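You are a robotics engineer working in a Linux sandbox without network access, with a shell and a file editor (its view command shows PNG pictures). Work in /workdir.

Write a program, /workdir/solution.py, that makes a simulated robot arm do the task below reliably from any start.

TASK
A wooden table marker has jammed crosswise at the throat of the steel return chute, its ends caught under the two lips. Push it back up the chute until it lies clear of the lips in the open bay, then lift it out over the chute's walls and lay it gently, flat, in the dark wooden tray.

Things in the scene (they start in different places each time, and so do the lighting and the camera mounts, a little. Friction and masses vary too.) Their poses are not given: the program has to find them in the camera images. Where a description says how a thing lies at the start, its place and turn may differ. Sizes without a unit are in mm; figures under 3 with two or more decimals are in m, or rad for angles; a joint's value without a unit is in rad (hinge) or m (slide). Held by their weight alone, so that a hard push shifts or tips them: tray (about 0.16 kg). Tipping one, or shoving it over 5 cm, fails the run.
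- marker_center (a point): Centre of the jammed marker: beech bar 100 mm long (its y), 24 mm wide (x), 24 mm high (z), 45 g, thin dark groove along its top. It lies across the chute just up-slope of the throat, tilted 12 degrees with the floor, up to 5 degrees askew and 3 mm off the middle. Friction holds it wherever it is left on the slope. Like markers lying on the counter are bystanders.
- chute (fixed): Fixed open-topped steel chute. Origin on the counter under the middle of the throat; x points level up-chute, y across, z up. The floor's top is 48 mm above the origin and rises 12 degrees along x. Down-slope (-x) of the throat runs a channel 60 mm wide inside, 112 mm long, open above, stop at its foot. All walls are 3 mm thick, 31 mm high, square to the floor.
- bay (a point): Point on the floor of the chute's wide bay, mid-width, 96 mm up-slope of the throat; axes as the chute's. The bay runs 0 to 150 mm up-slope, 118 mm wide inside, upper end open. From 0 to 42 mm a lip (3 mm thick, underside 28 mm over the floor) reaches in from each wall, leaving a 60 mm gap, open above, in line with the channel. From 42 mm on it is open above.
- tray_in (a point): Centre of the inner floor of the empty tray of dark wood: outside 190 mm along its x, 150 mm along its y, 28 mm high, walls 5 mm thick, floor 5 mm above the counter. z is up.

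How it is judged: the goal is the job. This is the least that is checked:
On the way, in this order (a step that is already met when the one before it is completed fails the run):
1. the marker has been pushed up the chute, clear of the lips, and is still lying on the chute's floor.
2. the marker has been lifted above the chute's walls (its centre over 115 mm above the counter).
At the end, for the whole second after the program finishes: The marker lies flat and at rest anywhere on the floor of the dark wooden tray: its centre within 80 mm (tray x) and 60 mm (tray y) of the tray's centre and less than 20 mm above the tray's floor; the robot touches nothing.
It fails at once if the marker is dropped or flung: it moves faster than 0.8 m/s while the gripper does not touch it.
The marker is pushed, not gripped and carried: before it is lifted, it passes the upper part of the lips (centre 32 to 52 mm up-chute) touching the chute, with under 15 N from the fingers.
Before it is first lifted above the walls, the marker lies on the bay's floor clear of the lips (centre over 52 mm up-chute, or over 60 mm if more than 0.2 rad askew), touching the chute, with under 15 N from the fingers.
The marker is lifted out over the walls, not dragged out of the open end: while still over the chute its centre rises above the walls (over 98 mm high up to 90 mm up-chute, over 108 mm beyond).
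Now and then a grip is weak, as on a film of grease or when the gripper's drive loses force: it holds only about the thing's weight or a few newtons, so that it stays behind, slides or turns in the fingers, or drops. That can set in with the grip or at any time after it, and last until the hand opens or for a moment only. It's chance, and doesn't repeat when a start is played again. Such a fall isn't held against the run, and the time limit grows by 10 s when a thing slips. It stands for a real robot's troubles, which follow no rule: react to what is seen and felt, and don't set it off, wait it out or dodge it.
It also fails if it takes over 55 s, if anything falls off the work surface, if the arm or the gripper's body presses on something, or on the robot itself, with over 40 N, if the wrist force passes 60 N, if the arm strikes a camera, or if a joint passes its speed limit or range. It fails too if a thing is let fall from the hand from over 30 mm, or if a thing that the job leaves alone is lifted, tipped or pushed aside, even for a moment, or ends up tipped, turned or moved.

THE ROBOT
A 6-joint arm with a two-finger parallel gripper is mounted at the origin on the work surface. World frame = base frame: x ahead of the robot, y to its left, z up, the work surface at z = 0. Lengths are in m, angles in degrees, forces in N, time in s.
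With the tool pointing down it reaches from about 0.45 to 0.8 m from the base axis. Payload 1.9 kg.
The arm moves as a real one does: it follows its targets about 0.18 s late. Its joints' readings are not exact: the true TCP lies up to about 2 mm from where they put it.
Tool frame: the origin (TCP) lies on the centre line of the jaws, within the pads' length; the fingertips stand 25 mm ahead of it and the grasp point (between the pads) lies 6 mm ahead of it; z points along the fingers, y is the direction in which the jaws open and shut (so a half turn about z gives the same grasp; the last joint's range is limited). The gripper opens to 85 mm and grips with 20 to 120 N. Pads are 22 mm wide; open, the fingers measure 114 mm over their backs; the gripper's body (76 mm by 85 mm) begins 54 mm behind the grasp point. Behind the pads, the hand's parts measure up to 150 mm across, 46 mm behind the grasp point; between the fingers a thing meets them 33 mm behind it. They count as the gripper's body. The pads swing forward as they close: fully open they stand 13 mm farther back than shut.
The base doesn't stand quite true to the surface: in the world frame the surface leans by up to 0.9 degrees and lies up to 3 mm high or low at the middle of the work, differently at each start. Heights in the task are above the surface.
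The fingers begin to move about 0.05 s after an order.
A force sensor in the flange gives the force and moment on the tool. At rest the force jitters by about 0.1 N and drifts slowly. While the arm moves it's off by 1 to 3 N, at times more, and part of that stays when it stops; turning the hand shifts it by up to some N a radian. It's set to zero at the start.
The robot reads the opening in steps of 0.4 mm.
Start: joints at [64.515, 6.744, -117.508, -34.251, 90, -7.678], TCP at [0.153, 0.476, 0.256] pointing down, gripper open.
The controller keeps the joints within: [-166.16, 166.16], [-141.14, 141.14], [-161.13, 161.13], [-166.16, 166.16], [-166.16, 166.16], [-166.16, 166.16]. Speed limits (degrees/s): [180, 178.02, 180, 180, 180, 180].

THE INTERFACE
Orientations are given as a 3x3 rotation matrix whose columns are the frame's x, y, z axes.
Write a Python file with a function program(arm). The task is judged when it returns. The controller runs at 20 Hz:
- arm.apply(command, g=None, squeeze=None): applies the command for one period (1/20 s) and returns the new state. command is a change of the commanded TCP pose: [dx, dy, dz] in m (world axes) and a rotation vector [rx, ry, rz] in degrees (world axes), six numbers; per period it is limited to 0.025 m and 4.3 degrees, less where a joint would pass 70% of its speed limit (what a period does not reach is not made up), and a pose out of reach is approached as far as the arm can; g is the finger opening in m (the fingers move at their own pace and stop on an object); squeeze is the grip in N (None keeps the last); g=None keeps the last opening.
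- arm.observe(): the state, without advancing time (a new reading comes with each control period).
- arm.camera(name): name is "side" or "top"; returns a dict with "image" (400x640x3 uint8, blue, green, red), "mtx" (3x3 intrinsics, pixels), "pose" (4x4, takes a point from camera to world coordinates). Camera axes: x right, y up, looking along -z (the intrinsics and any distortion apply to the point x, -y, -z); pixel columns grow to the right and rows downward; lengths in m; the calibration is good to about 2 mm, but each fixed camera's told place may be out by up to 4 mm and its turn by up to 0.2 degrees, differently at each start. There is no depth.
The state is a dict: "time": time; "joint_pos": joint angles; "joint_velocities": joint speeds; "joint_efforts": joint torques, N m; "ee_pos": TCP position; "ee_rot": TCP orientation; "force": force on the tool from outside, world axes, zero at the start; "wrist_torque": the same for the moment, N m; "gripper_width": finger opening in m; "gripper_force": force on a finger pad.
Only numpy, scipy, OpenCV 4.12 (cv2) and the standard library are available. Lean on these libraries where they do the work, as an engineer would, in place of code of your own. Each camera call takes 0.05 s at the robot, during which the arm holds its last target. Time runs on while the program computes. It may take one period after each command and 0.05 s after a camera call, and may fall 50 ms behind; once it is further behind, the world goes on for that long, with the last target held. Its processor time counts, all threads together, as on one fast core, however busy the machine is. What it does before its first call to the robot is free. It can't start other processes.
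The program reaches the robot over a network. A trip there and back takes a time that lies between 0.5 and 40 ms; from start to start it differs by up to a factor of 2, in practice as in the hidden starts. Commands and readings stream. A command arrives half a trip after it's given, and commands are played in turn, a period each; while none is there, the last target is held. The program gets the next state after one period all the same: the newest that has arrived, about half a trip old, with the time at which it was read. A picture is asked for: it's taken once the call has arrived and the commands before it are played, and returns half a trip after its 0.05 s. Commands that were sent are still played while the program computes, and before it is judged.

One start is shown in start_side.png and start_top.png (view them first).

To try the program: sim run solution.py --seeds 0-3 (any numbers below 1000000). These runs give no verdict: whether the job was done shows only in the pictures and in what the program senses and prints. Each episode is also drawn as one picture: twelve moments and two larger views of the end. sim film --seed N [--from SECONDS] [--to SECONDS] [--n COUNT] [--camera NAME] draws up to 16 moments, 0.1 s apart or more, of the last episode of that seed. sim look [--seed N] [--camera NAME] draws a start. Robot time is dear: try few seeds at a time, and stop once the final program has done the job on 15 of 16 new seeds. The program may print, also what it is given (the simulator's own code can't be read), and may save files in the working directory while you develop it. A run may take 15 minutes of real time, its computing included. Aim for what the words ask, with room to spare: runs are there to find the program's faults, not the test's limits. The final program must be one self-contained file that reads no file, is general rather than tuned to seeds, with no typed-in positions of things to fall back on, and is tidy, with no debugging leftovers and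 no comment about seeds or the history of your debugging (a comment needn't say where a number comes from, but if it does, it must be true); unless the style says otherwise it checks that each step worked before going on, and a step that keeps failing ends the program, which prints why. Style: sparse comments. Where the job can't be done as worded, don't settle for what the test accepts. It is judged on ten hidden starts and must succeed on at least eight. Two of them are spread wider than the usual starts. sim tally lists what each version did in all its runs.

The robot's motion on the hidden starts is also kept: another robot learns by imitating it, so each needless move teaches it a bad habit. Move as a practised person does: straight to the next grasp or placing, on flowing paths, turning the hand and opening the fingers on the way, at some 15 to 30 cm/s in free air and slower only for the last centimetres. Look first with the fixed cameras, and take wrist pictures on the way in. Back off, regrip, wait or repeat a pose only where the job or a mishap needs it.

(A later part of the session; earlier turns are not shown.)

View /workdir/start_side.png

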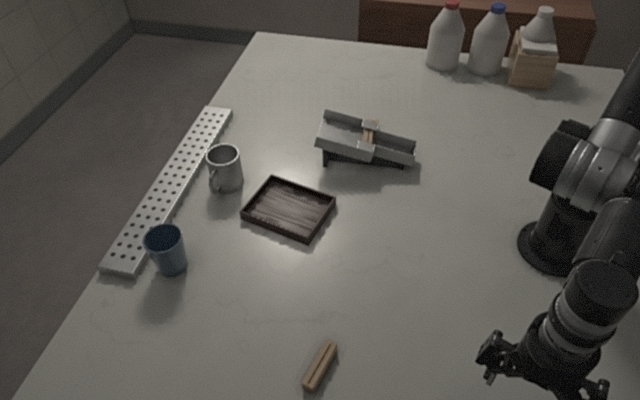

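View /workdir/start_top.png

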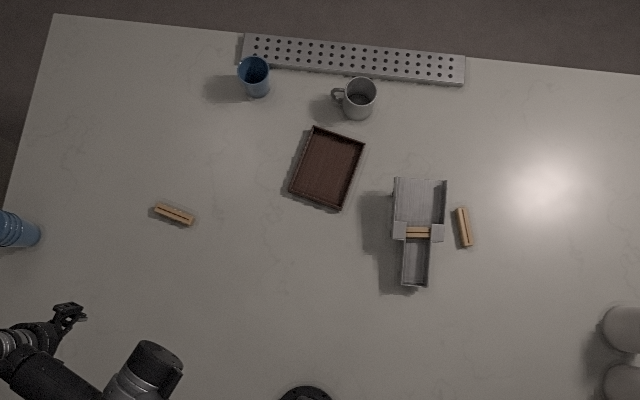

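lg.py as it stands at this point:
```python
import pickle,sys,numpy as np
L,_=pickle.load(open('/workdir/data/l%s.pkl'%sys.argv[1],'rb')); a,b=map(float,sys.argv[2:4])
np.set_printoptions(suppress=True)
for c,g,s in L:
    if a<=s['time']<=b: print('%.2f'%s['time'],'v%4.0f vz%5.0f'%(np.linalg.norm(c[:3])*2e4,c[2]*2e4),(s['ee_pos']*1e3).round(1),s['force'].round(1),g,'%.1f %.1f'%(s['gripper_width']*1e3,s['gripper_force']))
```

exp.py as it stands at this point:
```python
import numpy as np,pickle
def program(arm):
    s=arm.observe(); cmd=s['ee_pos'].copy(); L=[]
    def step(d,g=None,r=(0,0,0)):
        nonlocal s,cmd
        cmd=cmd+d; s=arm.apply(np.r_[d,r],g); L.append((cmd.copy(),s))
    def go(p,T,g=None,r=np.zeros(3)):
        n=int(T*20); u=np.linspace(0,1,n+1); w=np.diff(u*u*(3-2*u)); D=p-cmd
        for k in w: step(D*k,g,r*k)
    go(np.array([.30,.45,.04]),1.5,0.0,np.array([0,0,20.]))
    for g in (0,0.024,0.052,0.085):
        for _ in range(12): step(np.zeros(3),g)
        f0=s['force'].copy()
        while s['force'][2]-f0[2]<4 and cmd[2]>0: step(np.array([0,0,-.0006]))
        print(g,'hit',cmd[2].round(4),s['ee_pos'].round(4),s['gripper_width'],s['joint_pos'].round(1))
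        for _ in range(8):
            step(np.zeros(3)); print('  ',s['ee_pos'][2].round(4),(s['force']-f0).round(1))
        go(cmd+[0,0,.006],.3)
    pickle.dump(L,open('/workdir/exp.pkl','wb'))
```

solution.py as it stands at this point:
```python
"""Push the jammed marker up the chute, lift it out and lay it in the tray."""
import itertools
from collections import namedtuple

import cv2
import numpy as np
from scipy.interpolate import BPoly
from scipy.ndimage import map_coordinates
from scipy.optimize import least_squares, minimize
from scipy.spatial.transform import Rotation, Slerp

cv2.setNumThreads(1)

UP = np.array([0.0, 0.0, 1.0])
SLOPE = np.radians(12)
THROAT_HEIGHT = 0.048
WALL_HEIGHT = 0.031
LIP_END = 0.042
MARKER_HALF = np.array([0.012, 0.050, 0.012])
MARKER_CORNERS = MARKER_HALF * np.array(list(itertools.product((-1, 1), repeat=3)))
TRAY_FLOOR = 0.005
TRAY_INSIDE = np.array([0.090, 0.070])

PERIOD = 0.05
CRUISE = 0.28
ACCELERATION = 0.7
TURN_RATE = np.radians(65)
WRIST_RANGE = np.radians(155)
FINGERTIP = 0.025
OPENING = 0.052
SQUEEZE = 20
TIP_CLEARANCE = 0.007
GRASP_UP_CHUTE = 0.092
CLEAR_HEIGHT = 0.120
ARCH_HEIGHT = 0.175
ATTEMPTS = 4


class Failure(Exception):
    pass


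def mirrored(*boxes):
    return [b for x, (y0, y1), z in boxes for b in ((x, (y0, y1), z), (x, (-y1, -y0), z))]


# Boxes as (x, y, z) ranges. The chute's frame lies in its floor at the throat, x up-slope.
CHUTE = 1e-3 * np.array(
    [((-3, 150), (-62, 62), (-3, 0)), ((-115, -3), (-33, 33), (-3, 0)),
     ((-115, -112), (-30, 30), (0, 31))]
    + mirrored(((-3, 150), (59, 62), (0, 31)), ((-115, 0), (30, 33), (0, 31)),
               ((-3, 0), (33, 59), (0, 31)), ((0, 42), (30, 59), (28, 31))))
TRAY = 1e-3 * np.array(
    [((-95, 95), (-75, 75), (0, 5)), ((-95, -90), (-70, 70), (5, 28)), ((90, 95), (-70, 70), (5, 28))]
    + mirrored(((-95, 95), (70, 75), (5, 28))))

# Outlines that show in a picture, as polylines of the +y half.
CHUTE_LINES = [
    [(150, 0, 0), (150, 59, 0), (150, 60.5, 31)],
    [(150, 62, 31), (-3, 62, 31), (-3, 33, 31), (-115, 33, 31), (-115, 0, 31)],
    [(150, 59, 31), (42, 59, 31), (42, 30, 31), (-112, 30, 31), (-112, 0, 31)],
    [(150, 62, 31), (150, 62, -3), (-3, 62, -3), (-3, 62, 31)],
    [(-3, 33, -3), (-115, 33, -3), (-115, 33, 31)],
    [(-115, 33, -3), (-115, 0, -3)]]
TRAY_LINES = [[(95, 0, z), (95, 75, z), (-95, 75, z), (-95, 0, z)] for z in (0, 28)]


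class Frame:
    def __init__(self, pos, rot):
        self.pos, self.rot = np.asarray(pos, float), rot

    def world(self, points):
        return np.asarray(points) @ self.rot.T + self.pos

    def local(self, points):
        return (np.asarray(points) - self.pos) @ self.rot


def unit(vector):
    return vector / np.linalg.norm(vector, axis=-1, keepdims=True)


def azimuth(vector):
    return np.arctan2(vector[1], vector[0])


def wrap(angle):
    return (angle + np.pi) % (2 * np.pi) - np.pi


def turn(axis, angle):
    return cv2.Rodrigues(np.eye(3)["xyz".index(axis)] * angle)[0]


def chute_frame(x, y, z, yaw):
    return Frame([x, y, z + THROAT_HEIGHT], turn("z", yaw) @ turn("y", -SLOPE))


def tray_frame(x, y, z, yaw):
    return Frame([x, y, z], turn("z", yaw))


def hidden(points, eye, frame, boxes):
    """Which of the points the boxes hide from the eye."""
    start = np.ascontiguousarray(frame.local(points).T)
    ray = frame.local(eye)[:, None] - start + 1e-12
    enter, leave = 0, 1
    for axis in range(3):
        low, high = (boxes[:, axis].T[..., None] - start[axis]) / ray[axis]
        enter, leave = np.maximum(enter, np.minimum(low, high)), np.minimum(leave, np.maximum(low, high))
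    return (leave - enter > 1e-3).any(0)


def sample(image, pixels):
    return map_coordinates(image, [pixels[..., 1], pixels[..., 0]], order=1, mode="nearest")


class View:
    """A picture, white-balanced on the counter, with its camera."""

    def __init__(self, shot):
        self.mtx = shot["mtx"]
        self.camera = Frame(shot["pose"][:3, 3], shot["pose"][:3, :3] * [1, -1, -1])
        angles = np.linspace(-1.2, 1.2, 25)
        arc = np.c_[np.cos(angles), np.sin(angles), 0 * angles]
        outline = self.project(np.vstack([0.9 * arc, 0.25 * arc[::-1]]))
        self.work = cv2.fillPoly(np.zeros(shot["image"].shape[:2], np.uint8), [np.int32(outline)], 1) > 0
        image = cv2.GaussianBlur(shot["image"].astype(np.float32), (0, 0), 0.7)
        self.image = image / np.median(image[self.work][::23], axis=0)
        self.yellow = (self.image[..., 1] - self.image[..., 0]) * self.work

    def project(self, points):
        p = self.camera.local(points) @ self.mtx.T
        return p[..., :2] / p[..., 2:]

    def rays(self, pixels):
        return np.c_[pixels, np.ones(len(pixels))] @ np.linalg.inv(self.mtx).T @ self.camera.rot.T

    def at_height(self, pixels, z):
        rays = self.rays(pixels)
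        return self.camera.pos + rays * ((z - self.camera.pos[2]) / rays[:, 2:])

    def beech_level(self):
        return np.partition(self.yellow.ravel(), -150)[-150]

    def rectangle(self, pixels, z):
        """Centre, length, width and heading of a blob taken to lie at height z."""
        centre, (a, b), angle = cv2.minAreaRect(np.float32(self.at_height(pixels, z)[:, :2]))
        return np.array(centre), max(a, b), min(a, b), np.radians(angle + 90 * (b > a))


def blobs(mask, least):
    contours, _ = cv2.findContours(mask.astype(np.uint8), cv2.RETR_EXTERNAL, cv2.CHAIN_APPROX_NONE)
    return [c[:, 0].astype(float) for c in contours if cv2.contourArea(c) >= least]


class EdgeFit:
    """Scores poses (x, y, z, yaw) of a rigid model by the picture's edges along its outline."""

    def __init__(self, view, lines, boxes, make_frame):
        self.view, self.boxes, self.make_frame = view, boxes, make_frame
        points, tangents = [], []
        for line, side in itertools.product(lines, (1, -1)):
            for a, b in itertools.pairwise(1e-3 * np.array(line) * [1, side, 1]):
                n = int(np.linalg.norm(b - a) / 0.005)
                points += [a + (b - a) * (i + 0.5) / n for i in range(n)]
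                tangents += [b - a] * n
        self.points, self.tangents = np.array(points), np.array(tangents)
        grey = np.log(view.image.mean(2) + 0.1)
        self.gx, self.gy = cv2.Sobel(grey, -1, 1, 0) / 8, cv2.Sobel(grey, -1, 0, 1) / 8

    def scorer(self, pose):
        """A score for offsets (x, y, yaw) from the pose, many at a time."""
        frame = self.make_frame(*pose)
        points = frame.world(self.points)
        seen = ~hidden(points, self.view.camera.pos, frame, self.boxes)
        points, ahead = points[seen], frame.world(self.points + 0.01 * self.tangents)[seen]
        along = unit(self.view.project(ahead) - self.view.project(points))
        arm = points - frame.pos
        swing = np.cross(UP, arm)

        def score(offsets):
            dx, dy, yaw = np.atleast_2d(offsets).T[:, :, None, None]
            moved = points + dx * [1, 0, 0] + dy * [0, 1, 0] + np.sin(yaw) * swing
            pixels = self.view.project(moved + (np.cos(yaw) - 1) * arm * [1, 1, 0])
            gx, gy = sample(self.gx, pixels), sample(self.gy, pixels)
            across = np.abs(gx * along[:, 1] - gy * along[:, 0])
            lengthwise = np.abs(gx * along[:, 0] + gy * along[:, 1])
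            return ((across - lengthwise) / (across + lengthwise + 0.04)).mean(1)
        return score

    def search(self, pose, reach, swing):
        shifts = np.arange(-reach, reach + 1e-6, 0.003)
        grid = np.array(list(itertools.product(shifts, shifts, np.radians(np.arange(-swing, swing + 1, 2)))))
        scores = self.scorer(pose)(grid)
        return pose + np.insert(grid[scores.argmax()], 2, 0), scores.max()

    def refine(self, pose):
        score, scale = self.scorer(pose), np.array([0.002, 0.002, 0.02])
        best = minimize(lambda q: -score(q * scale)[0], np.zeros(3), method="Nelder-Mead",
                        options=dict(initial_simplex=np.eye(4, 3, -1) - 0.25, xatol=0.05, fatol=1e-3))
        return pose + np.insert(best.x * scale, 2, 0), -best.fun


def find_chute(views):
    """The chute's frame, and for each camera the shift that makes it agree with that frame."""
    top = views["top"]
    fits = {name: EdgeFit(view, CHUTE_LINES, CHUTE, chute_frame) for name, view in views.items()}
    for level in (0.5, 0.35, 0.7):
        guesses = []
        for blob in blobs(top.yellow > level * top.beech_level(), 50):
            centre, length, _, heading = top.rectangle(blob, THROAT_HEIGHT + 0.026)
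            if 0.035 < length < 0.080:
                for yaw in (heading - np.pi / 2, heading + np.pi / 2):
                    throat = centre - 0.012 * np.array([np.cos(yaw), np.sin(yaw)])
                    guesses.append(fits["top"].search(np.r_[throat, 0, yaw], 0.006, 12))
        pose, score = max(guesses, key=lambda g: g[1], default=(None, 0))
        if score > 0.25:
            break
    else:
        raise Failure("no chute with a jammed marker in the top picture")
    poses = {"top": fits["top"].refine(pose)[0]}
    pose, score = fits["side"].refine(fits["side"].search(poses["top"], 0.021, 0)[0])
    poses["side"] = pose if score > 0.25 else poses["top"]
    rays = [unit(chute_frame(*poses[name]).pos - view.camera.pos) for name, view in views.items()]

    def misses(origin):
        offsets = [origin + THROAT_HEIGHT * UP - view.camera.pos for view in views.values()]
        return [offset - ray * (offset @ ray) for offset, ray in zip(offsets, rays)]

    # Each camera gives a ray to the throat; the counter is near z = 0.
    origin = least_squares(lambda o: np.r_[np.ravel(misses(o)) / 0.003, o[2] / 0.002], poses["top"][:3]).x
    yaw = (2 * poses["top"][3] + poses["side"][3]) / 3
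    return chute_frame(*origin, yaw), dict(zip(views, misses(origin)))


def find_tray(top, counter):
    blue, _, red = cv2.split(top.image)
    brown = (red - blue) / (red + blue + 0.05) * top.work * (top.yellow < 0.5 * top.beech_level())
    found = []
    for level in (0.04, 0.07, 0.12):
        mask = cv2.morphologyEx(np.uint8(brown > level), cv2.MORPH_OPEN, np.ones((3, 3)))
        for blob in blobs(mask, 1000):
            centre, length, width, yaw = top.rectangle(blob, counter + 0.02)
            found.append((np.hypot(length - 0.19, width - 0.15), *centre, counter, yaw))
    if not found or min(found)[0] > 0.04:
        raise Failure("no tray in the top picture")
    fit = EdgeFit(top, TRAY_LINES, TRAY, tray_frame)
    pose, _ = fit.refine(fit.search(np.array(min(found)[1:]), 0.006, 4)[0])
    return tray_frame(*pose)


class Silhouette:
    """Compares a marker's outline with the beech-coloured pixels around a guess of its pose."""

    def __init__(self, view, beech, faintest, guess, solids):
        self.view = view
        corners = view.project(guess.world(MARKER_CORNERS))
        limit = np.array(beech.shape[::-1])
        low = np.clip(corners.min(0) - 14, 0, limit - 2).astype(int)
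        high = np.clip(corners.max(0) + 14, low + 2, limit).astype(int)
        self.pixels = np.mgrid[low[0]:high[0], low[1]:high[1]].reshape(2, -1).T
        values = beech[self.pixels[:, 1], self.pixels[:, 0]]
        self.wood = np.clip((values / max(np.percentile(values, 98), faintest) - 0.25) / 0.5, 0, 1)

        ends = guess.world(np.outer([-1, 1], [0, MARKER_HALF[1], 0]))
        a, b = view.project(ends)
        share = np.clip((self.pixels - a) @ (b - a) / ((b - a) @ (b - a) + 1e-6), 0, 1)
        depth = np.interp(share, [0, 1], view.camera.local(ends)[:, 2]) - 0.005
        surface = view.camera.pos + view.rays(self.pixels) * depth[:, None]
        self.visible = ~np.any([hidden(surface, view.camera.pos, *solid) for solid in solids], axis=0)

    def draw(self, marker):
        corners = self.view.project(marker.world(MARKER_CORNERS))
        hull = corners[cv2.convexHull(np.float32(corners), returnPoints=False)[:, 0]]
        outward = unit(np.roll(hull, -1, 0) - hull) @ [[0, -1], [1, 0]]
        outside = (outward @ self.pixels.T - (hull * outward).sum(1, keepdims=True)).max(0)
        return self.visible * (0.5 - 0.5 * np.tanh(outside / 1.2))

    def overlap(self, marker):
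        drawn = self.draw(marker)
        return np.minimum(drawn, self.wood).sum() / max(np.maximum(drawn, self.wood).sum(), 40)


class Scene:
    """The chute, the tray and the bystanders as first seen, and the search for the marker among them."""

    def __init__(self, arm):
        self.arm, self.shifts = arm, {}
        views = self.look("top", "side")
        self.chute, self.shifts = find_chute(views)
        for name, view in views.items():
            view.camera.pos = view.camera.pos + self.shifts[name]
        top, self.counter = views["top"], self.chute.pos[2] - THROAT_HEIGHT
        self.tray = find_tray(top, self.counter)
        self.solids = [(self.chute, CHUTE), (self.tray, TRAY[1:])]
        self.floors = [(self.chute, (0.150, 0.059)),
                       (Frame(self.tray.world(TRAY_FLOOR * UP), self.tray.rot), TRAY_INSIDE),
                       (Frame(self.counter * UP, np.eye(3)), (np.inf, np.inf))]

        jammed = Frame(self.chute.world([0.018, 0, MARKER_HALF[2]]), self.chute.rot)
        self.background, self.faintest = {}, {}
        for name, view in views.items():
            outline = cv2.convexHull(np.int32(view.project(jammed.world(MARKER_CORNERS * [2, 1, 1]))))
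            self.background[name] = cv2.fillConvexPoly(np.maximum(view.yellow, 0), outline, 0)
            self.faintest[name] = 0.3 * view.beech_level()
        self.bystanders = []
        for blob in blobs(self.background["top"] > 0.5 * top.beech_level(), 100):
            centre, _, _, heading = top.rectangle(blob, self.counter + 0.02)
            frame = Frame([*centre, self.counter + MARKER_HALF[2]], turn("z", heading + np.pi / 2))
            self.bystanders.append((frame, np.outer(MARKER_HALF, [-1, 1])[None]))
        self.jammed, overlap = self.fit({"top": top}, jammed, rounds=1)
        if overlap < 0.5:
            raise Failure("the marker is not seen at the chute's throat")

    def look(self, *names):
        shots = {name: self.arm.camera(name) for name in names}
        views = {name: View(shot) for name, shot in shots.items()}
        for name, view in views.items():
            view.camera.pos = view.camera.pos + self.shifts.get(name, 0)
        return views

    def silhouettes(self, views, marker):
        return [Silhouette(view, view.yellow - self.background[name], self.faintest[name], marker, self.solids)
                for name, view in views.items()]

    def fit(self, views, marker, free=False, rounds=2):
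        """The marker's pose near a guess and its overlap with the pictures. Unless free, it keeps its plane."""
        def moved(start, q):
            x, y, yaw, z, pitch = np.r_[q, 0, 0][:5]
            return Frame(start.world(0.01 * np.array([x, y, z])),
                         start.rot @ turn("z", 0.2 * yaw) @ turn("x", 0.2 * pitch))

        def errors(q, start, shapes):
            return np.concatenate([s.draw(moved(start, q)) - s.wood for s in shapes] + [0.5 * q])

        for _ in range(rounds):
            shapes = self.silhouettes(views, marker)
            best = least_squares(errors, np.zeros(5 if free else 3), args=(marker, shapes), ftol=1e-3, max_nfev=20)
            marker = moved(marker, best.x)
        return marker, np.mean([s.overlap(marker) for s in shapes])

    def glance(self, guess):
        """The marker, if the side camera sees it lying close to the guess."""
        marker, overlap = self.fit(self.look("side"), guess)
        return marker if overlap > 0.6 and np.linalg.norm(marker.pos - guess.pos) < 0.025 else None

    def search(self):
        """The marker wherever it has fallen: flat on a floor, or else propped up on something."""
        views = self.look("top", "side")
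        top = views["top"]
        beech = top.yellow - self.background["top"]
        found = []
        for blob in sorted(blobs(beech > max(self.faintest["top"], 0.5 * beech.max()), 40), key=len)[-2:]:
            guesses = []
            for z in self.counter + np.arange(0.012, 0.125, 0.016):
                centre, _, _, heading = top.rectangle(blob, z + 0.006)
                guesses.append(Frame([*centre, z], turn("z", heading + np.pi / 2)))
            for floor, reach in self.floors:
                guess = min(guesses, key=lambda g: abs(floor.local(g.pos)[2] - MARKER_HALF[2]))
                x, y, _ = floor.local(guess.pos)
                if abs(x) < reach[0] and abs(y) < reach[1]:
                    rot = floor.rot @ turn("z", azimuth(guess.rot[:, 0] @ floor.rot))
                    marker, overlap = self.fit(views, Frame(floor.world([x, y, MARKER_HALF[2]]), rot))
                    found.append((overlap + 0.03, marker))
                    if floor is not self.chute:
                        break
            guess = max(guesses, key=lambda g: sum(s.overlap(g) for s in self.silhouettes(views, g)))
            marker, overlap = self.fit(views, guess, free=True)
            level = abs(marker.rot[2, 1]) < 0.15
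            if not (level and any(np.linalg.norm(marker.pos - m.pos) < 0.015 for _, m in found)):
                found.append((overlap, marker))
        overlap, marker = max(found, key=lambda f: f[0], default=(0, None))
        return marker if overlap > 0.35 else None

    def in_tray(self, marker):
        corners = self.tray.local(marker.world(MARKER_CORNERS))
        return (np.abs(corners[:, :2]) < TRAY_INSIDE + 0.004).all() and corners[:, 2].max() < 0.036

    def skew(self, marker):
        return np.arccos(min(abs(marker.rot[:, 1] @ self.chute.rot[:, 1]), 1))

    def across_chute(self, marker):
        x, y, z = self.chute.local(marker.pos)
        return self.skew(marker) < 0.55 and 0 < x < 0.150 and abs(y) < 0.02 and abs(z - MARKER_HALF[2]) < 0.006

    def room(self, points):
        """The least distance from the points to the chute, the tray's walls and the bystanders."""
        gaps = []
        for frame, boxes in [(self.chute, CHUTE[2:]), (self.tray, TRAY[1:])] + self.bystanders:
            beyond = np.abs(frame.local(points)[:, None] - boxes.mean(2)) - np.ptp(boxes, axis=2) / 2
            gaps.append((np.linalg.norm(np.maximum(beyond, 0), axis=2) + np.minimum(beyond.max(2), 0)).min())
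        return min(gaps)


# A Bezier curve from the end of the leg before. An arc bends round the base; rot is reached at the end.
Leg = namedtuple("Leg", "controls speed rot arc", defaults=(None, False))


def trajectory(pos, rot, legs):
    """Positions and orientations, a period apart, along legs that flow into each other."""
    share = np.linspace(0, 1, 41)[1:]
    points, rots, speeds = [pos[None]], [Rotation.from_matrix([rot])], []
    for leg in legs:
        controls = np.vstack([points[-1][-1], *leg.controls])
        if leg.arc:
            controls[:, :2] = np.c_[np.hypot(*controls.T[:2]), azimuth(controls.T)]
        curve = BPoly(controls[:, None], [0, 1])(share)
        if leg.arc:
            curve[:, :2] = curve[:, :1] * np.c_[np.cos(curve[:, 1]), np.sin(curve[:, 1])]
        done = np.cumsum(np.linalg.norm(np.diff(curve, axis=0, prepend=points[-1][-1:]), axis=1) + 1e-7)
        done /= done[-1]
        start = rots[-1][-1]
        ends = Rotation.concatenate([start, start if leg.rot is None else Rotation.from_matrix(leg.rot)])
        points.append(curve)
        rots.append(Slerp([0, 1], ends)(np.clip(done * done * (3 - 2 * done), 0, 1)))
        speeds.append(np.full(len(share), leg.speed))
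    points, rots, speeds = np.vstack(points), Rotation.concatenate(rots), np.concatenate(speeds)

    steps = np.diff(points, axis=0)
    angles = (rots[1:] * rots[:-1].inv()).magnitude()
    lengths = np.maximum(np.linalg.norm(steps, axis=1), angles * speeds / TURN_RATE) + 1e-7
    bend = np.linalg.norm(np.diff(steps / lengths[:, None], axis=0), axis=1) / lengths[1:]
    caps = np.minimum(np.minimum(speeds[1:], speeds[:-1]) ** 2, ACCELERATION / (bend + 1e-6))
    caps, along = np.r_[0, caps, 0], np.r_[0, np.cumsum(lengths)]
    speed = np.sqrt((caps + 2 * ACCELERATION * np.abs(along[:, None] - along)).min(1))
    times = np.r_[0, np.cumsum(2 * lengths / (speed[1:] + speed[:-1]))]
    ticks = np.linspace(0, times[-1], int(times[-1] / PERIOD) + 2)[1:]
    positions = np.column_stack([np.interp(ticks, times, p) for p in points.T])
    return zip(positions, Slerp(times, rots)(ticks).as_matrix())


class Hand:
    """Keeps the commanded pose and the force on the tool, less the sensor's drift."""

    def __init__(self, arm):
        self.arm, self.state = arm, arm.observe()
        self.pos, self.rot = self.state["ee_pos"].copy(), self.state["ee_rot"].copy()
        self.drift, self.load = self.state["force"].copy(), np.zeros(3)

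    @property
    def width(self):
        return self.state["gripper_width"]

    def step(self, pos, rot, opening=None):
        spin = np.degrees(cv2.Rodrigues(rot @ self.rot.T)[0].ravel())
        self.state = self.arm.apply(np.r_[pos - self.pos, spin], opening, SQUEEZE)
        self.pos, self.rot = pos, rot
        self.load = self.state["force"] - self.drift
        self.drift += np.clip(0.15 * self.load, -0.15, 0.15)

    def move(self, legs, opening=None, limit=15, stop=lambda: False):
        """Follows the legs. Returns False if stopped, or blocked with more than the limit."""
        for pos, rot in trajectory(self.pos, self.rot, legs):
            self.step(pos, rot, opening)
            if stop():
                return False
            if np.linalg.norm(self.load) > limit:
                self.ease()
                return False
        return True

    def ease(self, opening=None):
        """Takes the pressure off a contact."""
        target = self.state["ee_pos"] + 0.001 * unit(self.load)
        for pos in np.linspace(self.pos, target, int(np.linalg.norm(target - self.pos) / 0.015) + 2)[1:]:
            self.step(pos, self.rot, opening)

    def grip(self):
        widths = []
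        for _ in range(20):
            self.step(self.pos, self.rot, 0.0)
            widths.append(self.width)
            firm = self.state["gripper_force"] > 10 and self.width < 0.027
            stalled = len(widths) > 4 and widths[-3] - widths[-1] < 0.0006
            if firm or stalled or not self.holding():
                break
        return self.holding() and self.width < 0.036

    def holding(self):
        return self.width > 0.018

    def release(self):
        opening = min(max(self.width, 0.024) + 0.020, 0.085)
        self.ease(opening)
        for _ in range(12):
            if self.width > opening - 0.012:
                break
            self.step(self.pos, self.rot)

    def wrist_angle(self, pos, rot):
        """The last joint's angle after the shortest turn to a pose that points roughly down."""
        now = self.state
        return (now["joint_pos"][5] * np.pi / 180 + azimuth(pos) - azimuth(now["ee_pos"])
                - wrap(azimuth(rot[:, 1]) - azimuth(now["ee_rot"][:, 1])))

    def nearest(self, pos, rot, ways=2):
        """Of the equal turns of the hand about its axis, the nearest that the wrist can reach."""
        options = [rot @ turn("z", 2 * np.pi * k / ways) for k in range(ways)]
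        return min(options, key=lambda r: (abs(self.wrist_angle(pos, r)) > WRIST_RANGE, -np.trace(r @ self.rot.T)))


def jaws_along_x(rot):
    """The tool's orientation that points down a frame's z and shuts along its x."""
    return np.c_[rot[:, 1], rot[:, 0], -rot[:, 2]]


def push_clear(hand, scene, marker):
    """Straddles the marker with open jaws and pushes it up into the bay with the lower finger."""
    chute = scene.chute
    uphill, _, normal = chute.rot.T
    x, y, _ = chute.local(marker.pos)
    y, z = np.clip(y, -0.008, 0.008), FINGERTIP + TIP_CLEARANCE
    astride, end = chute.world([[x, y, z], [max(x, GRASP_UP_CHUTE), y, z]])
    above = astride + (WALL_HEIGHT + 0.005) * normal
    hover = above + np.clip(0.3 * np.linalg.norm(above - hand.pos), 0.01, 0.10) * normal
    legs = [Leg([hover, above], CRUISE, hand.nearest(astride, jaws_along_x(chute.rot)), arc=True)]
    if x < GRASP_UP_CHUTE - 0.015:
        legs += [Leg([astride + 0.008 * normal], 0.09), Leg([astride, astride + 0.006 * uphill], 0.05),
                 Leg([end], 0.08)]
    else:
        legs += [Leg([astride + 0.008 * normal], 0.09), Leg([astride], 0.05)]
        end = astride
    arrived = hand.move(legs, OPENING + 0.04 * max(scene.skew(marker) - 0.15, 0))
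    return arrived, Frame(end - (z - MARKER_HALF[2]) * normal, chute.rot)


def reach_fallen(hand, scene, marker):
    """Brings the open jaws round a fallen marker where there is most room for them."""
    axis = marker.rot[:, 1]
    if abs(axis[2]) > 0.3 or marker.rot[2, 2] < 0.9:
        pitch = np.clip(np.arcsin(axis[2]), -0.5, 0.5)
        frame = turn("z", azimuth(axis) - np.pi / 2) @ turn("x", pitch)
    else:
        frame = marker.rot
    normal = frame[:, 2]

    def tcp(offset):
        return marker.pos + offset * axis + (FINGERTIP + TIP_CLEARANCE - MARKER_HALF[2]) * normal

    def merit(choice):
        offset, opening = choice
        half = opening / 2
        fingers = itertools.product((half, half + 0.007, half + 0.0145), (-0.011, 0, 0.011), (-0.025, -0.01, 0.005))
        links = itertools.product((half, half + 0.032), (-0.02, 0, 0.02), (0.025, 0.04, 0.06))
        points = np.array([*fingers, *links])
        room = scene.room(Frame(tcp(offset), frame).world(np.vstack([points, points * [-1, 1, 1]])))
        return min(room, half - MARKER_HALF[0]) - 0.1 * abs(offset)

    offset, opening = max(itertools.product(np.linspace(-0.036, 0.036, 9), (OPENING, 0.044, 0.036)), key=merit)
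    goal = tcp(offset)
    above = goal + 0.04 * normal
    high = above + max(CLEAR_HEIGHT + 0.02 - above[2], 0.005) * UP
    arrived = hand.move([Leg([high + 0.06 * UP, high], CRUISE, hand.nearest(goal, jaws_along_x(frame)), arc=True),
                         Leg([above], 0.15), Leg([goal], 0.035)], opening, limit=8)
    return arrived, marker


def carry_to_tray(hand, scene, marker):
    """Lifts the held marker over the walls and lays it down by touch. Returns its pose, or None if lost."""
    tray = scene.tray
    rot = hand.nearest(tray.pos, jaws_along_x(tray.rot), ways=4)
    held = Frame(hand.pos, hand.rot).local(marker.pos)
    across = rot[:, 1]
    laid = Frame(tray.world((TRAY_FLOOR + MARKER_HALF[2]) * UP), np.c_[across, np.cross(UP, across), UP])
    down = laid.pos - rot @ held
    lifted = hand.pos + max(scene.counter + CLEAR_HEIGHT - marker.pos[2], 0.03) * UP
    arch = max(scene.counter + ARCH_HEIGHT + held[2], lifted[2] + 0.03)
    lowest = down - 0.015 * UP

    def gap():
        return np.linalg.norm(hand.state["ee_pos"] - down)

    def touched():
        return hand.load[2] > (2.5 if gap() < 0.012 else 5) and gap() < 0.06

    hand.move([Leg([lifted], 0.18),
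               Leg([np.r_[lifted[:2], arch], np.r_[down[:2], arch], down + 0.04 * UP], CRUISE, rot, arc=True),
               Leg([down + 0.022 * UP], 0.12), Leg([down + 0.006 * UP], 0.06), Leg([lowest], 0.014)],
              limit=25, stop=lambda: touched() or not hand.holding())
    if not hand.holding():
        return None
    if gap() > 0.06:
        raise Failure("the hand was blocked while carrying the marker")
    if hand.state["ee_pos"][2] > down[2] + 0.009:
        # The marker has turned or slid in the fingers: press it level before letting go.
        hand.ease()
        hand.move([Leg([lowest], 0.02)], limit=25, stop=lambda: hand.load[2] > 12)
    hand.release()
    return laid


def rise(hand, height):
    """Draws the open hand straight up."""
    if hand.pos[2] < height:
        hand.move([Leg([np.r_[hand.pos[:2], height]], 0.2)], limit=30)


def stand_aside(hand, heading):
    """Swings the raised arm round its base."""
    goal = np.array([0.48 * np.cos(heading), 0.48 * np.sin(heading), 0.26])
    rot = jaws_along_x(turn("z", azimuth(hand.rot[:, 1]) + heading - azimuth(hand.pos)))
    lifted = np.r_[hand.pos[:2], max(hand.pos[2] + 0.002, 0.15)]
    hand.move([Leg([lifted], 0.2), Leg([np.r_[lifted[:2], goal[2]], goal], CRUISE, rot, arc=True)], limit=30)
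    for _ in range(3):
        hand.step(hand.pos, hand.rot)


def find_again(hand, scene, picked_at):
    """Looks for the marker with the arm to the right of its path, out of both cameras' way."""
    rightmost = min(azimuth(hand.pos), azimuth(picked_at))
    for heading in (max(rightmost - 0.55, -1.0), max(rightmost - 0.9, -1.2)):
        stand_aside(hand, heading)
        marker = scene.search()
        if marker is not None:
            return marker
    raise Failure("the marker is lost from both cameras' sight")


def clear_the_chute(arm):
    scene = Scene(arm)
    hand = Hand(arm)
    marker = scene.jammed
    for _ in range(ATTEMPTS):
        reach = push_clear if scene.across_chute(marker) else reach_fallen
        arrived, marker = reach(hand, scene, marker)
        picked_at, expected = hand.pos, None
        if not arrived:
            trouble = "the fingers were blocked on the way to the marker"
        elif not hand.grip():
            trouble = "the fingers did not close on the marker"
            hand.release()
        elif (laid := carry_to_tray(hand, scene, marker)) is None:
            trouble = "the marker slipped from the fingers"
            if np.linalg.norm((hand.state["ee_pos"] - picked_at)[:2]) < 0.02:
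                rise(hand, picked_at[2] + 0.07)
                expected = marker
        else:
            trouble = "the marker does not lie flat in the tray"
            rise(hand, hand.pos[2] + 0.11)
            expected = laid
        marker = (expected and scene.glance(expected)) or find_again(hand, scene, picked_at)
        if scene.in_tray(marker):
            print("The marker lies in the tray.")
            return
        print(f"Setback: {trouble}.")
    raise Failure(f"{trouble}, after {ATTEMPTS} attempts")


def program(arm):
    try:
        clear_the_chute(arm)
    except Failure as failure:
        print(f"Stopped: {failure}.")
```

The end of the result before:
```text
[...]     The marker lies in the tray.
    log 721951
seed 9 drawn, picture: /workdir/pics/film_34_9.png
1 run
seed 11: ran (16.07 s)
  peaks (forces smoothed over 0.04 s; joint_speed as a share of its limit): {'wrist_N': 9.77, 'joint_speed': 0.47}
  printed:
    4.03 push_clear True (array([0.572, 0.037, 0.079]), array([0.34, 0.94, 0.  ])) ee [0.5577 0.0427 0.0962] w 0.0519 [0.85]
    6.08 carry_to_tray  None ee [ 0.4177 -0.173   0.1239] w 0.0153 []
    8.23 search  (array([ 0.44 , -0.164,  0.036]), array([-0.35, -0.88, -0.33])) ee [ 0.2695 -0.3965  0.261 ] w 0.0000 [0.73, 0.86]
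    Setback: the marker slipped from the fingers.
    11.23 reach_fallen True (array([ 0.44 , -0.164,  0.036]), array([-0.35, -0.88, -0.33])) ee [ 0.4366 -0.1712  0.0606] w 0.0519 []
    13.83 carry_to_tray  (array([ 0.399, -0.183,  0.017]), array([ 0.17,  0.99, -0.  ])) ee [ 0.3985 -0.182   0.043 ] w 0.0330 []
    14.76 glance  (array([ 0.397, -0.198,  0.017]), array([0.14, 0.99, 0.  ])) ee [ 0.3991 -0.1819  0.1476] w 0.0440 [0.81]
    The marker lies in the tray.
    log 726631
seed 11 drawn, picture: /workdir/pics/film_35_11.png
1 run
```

```bash
cd /workdir; python lg.py 721951 11.9 12.7;echo;  python lg.py 721951 13.9 14.8; echo; python - <<'E'
import pickle,numpy as np
L,_=pickle.load(open('/workdir/data/l730938.pkl','rb'))
for c,g,s in L:
    if np.linalg.norm(s['force'])>8: print(round(s['time'],2),s['ee_pos'].round(4),s['force'].round(1),s['gripper_width'])
E
```

View /workdir/pics/film_34_9.png

```text
11.93 v  35 vz  -35 [447.5 152.2  77.3] [-0.6  1.2 -0.5] 0.052 51.9 0.0
11.98 v  35 vz  -35 [447.5 152.2  75.6] [ 0.1  1.9 -0.4] 0.052 51.9 0.0
12.03 v  35 vz  -35 [447.5 152.2  73.8] [-0.7  1.4 -0.3] 0.052 51.9 0.0
12.08 v  32 vz  -32 [447.5 152.2  72.1] [-0.8  1.7 -0.6] 0.052 51.9 0.0
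12.13 v  17 vz  -17 [447.5 152.2  70.3] [-0.8  2.6  0. ] 0.052 51.9 0.0
12.18 v   0 vz    0 [447.5 152.2  68.6] [-0.1  2.7  0.2] 0.0 51.9 0.0
12.23 v   0 vz    0 [447.4 152.2  67.1] [ 0.1  1.8 -0.7] 0.0 48.3 0.0
12.28 v   0 vz    0 [447.3 152.2  66.1] [ 0.2  2.1 -0.6] 0.0 41.3 0.0
12.33 v   0 vz    0 [447.3 152.2  65.5] [ 0.4  2.4 -0.3] 0.0 33.8 0.0
12.38 v   0 vz    0 [447.3 152.2  65.2] [-0.2  2.   0. ] 0.0 26.3 0.1
12.43 v   0 vz    0 [447.5 152.2  65.2] [-1.2  2.8  1.3] 0.0 22.8 19.4
12.48 v  25 vz   25 [447.6 152.2  65.2] [-1.7  2.7  1.3] None 22.8 19.4
12.53 v  45 vz   45 [447.6 152.2  65.2] [-1.4  2.4  1.4] None 22.8 19.4
12.58 v  86 vz   86 [447.6 152.2  65.2] [-1.2  2.2  1.2] None 22.8 19.4
12.63 v 121 vz  121 [447.5 152.2  65.7] [-0.4  1.8 -1. ] None 22.8 19.5
12.68 v 156 vz  156 [447.  152.1  67.1] [-0.3  1.7 -1.4] None 22.8 19.5

13.93 v 119 vz -119 [476.  195.8  99.1] [-0.4  0.4 -1.3] None 22.8 19.5
13.98 v 115 vz -115 [476.7 196.6  90.3] [ 0.6  1.  -0.5] None 22.8 19.5
14.03 v  84 vz  -84 [477.2 197.2  82.6] [ 0.5  1.7 -0.7] None 22.8 19.5
14.08 v  61 vz  -61 [477.6 197.5  75.8] [-0.5  2.  -0.1] None 22.8 19.5
14.13 v  60 vz  -60 [477.7 197.7  69.9] [-0.2  1.5 -0.5] None 22.8 19.5
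14.18 v  60 vz  -60 [477.7 197.8  64.8] [ 0.1  1.5 -1.4] None 22.8 19.5
14.23 v  60 vz  -60 [477.8 197.8  60.7] [-1.1 -1.2  3. ] None 22.8 20.1
14.28 v  59 vz  -59 [478.1 197.9  57.3] [ 0.2 -1.   3.4] None 22.8 20.9
14.33 v  34 vz  -34 [478.  198.2  53.9] [ 0.9 -1.1  4.1] None 22.8 22.1
14.38 v  14 vz  -14 [477.7 198.6  50.6] [ 0.6 -2.5  4.5] None 22.8 23.4
14.43 v  14 vz  -14 [477.8 199.   48.3] [-16.   -7.4  37.8] None 22.8 31.1
14.48 v 191 vz  187 [478.1 199.3  47.2] [-13.2  -5.7  33.8] None 22.8 33.7
14.53 v  10 vz  -10 [478.3 199.4  46.9] [-2.1 -1.9 22.2] None 22.8 33.7
14.58 v  26 vz  -17 [478.3 199.4  47. ] [ 2.1 -0.9 10.6] 0.044 22.8 32.5
14.63 v   0 vz    0 [477.6 199.4  46.6] [-0.5  1.  -0.3] None 26.3 0.0
14.68 v   0 vz    0 [476.6 199.3  45.8] [-0.4  0.9 -0.2] None 33.8 0.0
14.73 v  31 vz   31 [476.3 199.2  45.7] [-0.   1.   0.3] None 40.9 0.0
14.78 v  39 vz   39 [476.1 199.2  45.9] [-0.2  1.2 -0.2] None 44.0 0.0

5.58 [ 0.6459 -0.2069  0.0986] [-7.4  2.8  8.2] 0.02358
18.12 [0.4154 0.2592 0.0379] [-9.5 -3.4 18.1] 0.02358
18.17 [0.4157 0.2593 0.0379] [-16.5  -7.7  28.8] 0.02358
```

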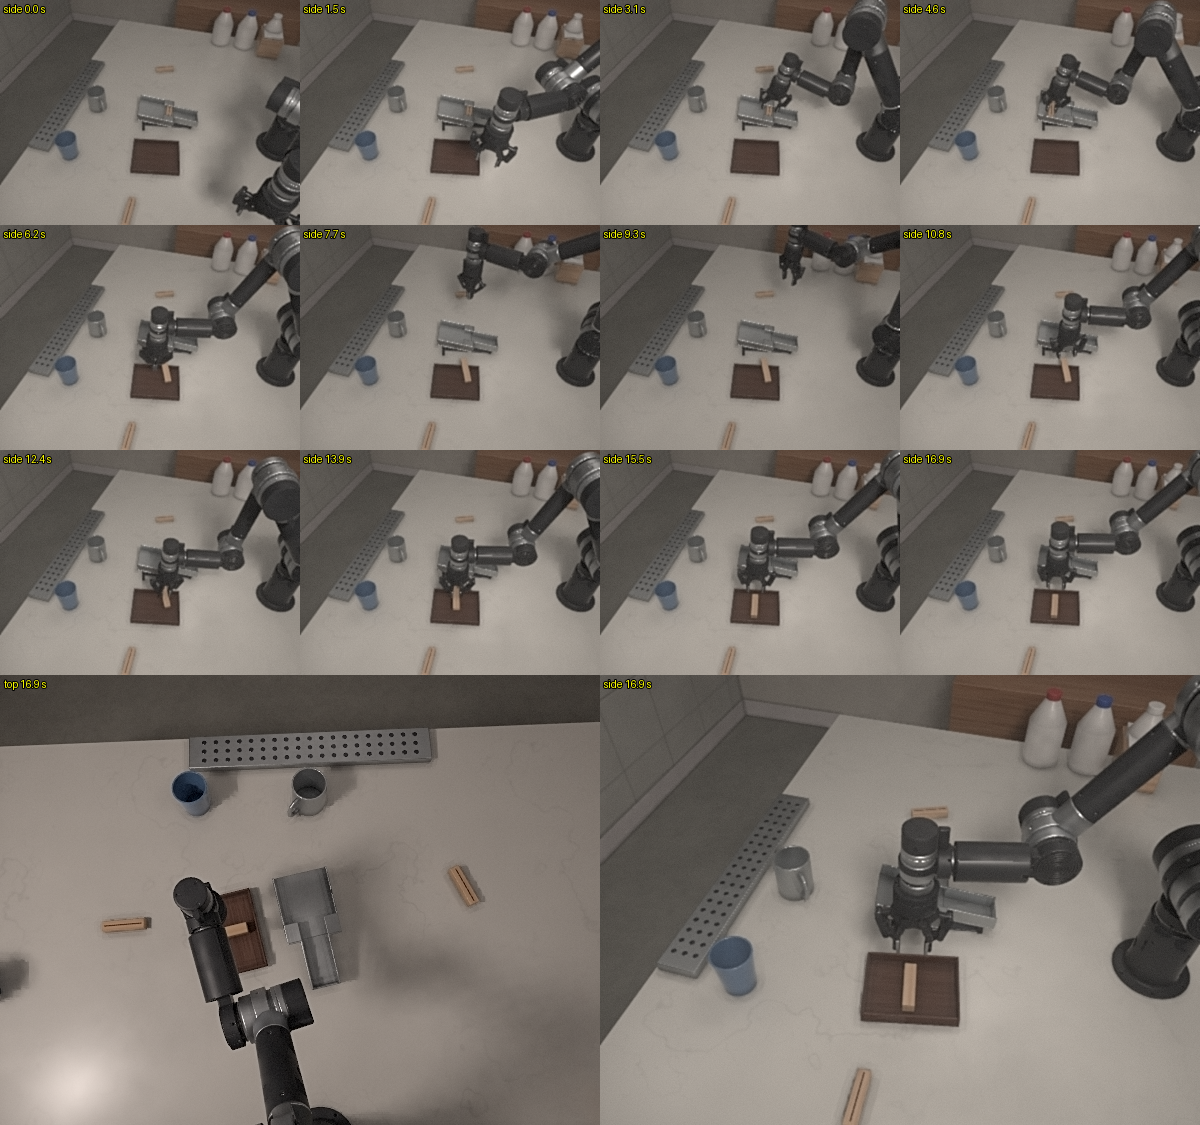

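```bash
cd /workdir; python - <<'E'
s=open('solution.py').read()
def rep(a,b):
    global s
    assert s.count(a)==1,a
    s=s.replace(a,b)
rep('LIP_END = 0.042\n','')
rep('''    def in_tray(''','''    def air_under(self, marker):
        spots = [(floor.local(marker.pos), reach) for floor, reach in self.floors]
        heights = [p[2] for p, reach in spots if (np.abs(p[:2]) < reach).all() and p[2] > 0]
        return min(heights, default=0) - MARKER_HALF[2]

    def in_tray(''')
rep('''    normal = frame[:, 2]

    def tcp(offset):
        return marker.pos + offset * axis + (FINGERTIP + TIP_CLEARANCE - MARKER_HALF[2]) * normal
''','''    clearance = TIP_CLEARANCE - np.clip(scene.air_under(marker) / 3, 0, 0.005)
    normal = frame[:, 2]

    def tcp(offset):
        return marker.pos + offset * axis + (FINGERTIP + clearance - MARKER_HALF[2]) * normal
''')
rep('''def carry_to_tray(hand, scene, marker):
    """Lifts the held marker over the walls and lays it down by touch. Returns its pose, or None if lost."""
''','''def carry_to_tray(hand, scene, marker, doubt):
    """Lifts the held marker over the walls and lays it down, feeling for the floor from `doubt` above it.

    Returns where it was laid, or None if it was lost on the way.
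    """
''')
rep('(2.5 if gap() < 0.012 else 5)','(2.5 if gap() < 0.012 else 3.5)')
rep('''Leg([down + 0.022 * UP], 0.12), Leg([down + 0.006 * UP], 0.06), Leg([lowest], 0.014)],''',
'''Leg([slow + 0.016 * UP], 0.12), Leg([slow], 0.06), Leg([lowest], 0.013)],''')
rep('''    lowest = down - 0.015 * UP
''','''    slow, lowest = down + doubt * UP, down - 0.015 * UP
''')
rep('''        reach = push_clear if scene.across_chute(marker) else reach_fallen
''','''        reach, doubt = (push_clear, 0.006) if scene.across_chute(marker) else (reach_fallen, 0.016)
''')
rep('carry_to_tray(hand, scene, marker))','carry_to_tray(hand, scene, marker, doubt))')
open('solution.py','w').write(s)
open('exp.py','w').write(s+'''
def program(arm):
    h=Hand(arm); az=-0.7
    R=jaws_along_x(chute_frame(0,0,0,az+0.6).rot)
    for r in (0.45,0.42,0.40,0.38):
        p=np.array([r*np.cos(az),r*np.sin(az),0.09])
        h.move([Leg([p+(0.14 if r>.44 else 0.001)*UP,p],0.28,h.nearest(p,R),arc=True)])
        for _ in range(8): h.step(h.pos,h.rot)
        print(r,(h.state['ee_pos']-p).round(4),h.state['joint_pos'].round(),h.state['force'].round(1))
''')
E
sim run exp.py --seeds 2; python mk.py "[20]"; sim run dev.py --seeds 9
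```

```text
seed 2: ran (7.96 s)
  peaks (forces smoothed over 0.04 s; joint_speed as a share of its limit): {'wrist_N': 0.76, 'joint_speed': 0.24}
  printed:
    0.45 [ 0.0004 -0.0003  0.0021] [ -53.   38. -146. -102.   99. -136.] [0.3 0.3 0.9]
    0.42 [ 0.0004 -0.0001  0.0006] [ -54.   40. -152. -110.   99. -137.] [ 0.5 -0.2  0.6]
    0.4 [ 0.0004 -0.0001  0.0006] [ -54.   41. -156. -115.   99. -138.] [ 0.1 -0.4  1.1]
    0.38 [ 0.0004 -0.0001  0.0006] [ -55.   44. -160. -122.   99. -139.] [-0.4 -0.   0.3]
seed 2 drawn, picture: /workdir/pics/film_36_2.png
1 run
seed 9: ran (21.35 s, 0.13 s of it while the program computed)
  peaks (forces smoothed over 0.04 s; joint_speed as a share of its limit): {'wrist_N': 27.43, 'joint_speed': 0.33}
  printed:
    4.30 push_clear True (array([0.545, 0.016, 0.077]), array([-0.19,  0.98,  0.  ])) ee [0.5311 0.0134 0.0947] w 0.0519 [0.84]
    5.95 carry_to_tray  None ee [0.494  0.1705 0.1461] w 0.0141 []
    8.70 search  (array([0.443, 0.167, 0.03 ]), array([-0.76, -0.64, -0.11])) ee [ 0.4172 -0.2381  0.2609] w 0.0000 [0.68, 0.81]
    Setback: the marker slipped from the fingers.
    12.30 reach_fallen True (array([0.443, 0.167, 0.03 ]), array([-0.76, -0.64, -0.11])) ee [0.4622 0.1829 0.0535] w 0.0519 []
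    13.00 carry_to_tray  None ee [0.4645 0.1836 0.0665] w 0.0138 []
    13.47 glance  (array([0.44 , 0.171, 0.03 ]), array([-0.7 , -0.71, -0.11])) ee [0.4638 0.1835 0.1128] w 0.0000 [0.86]
    Setback: the marker slipped from the fingers.
    15.87 reach_fallen True (array([0.44 , 0.171, 0.03 ]), array([-0.7 , -0.71, -0.11])) ee [0.4454 0.1749 0.0516] w 0.0519 []
    19.12 carry_to_tray  (array([0.476, 0.2  , 0.015]), array([ 0.98,  0.2 , -0.  ])) ee [0.4857 0.2031 0.0443] w 0.0342 []
    20.04 glance  (array([0.474, 0.198, 0.015]), array([0.98, 0.22, 0.  ])) ee [0.4862 0.2036 0.1498] w 0.0440 [0.86]
    The marker lies in the tray.
    log 721951
seed 9 drawn, picture: /workdir/pics/film_37_9.png
1 run
```

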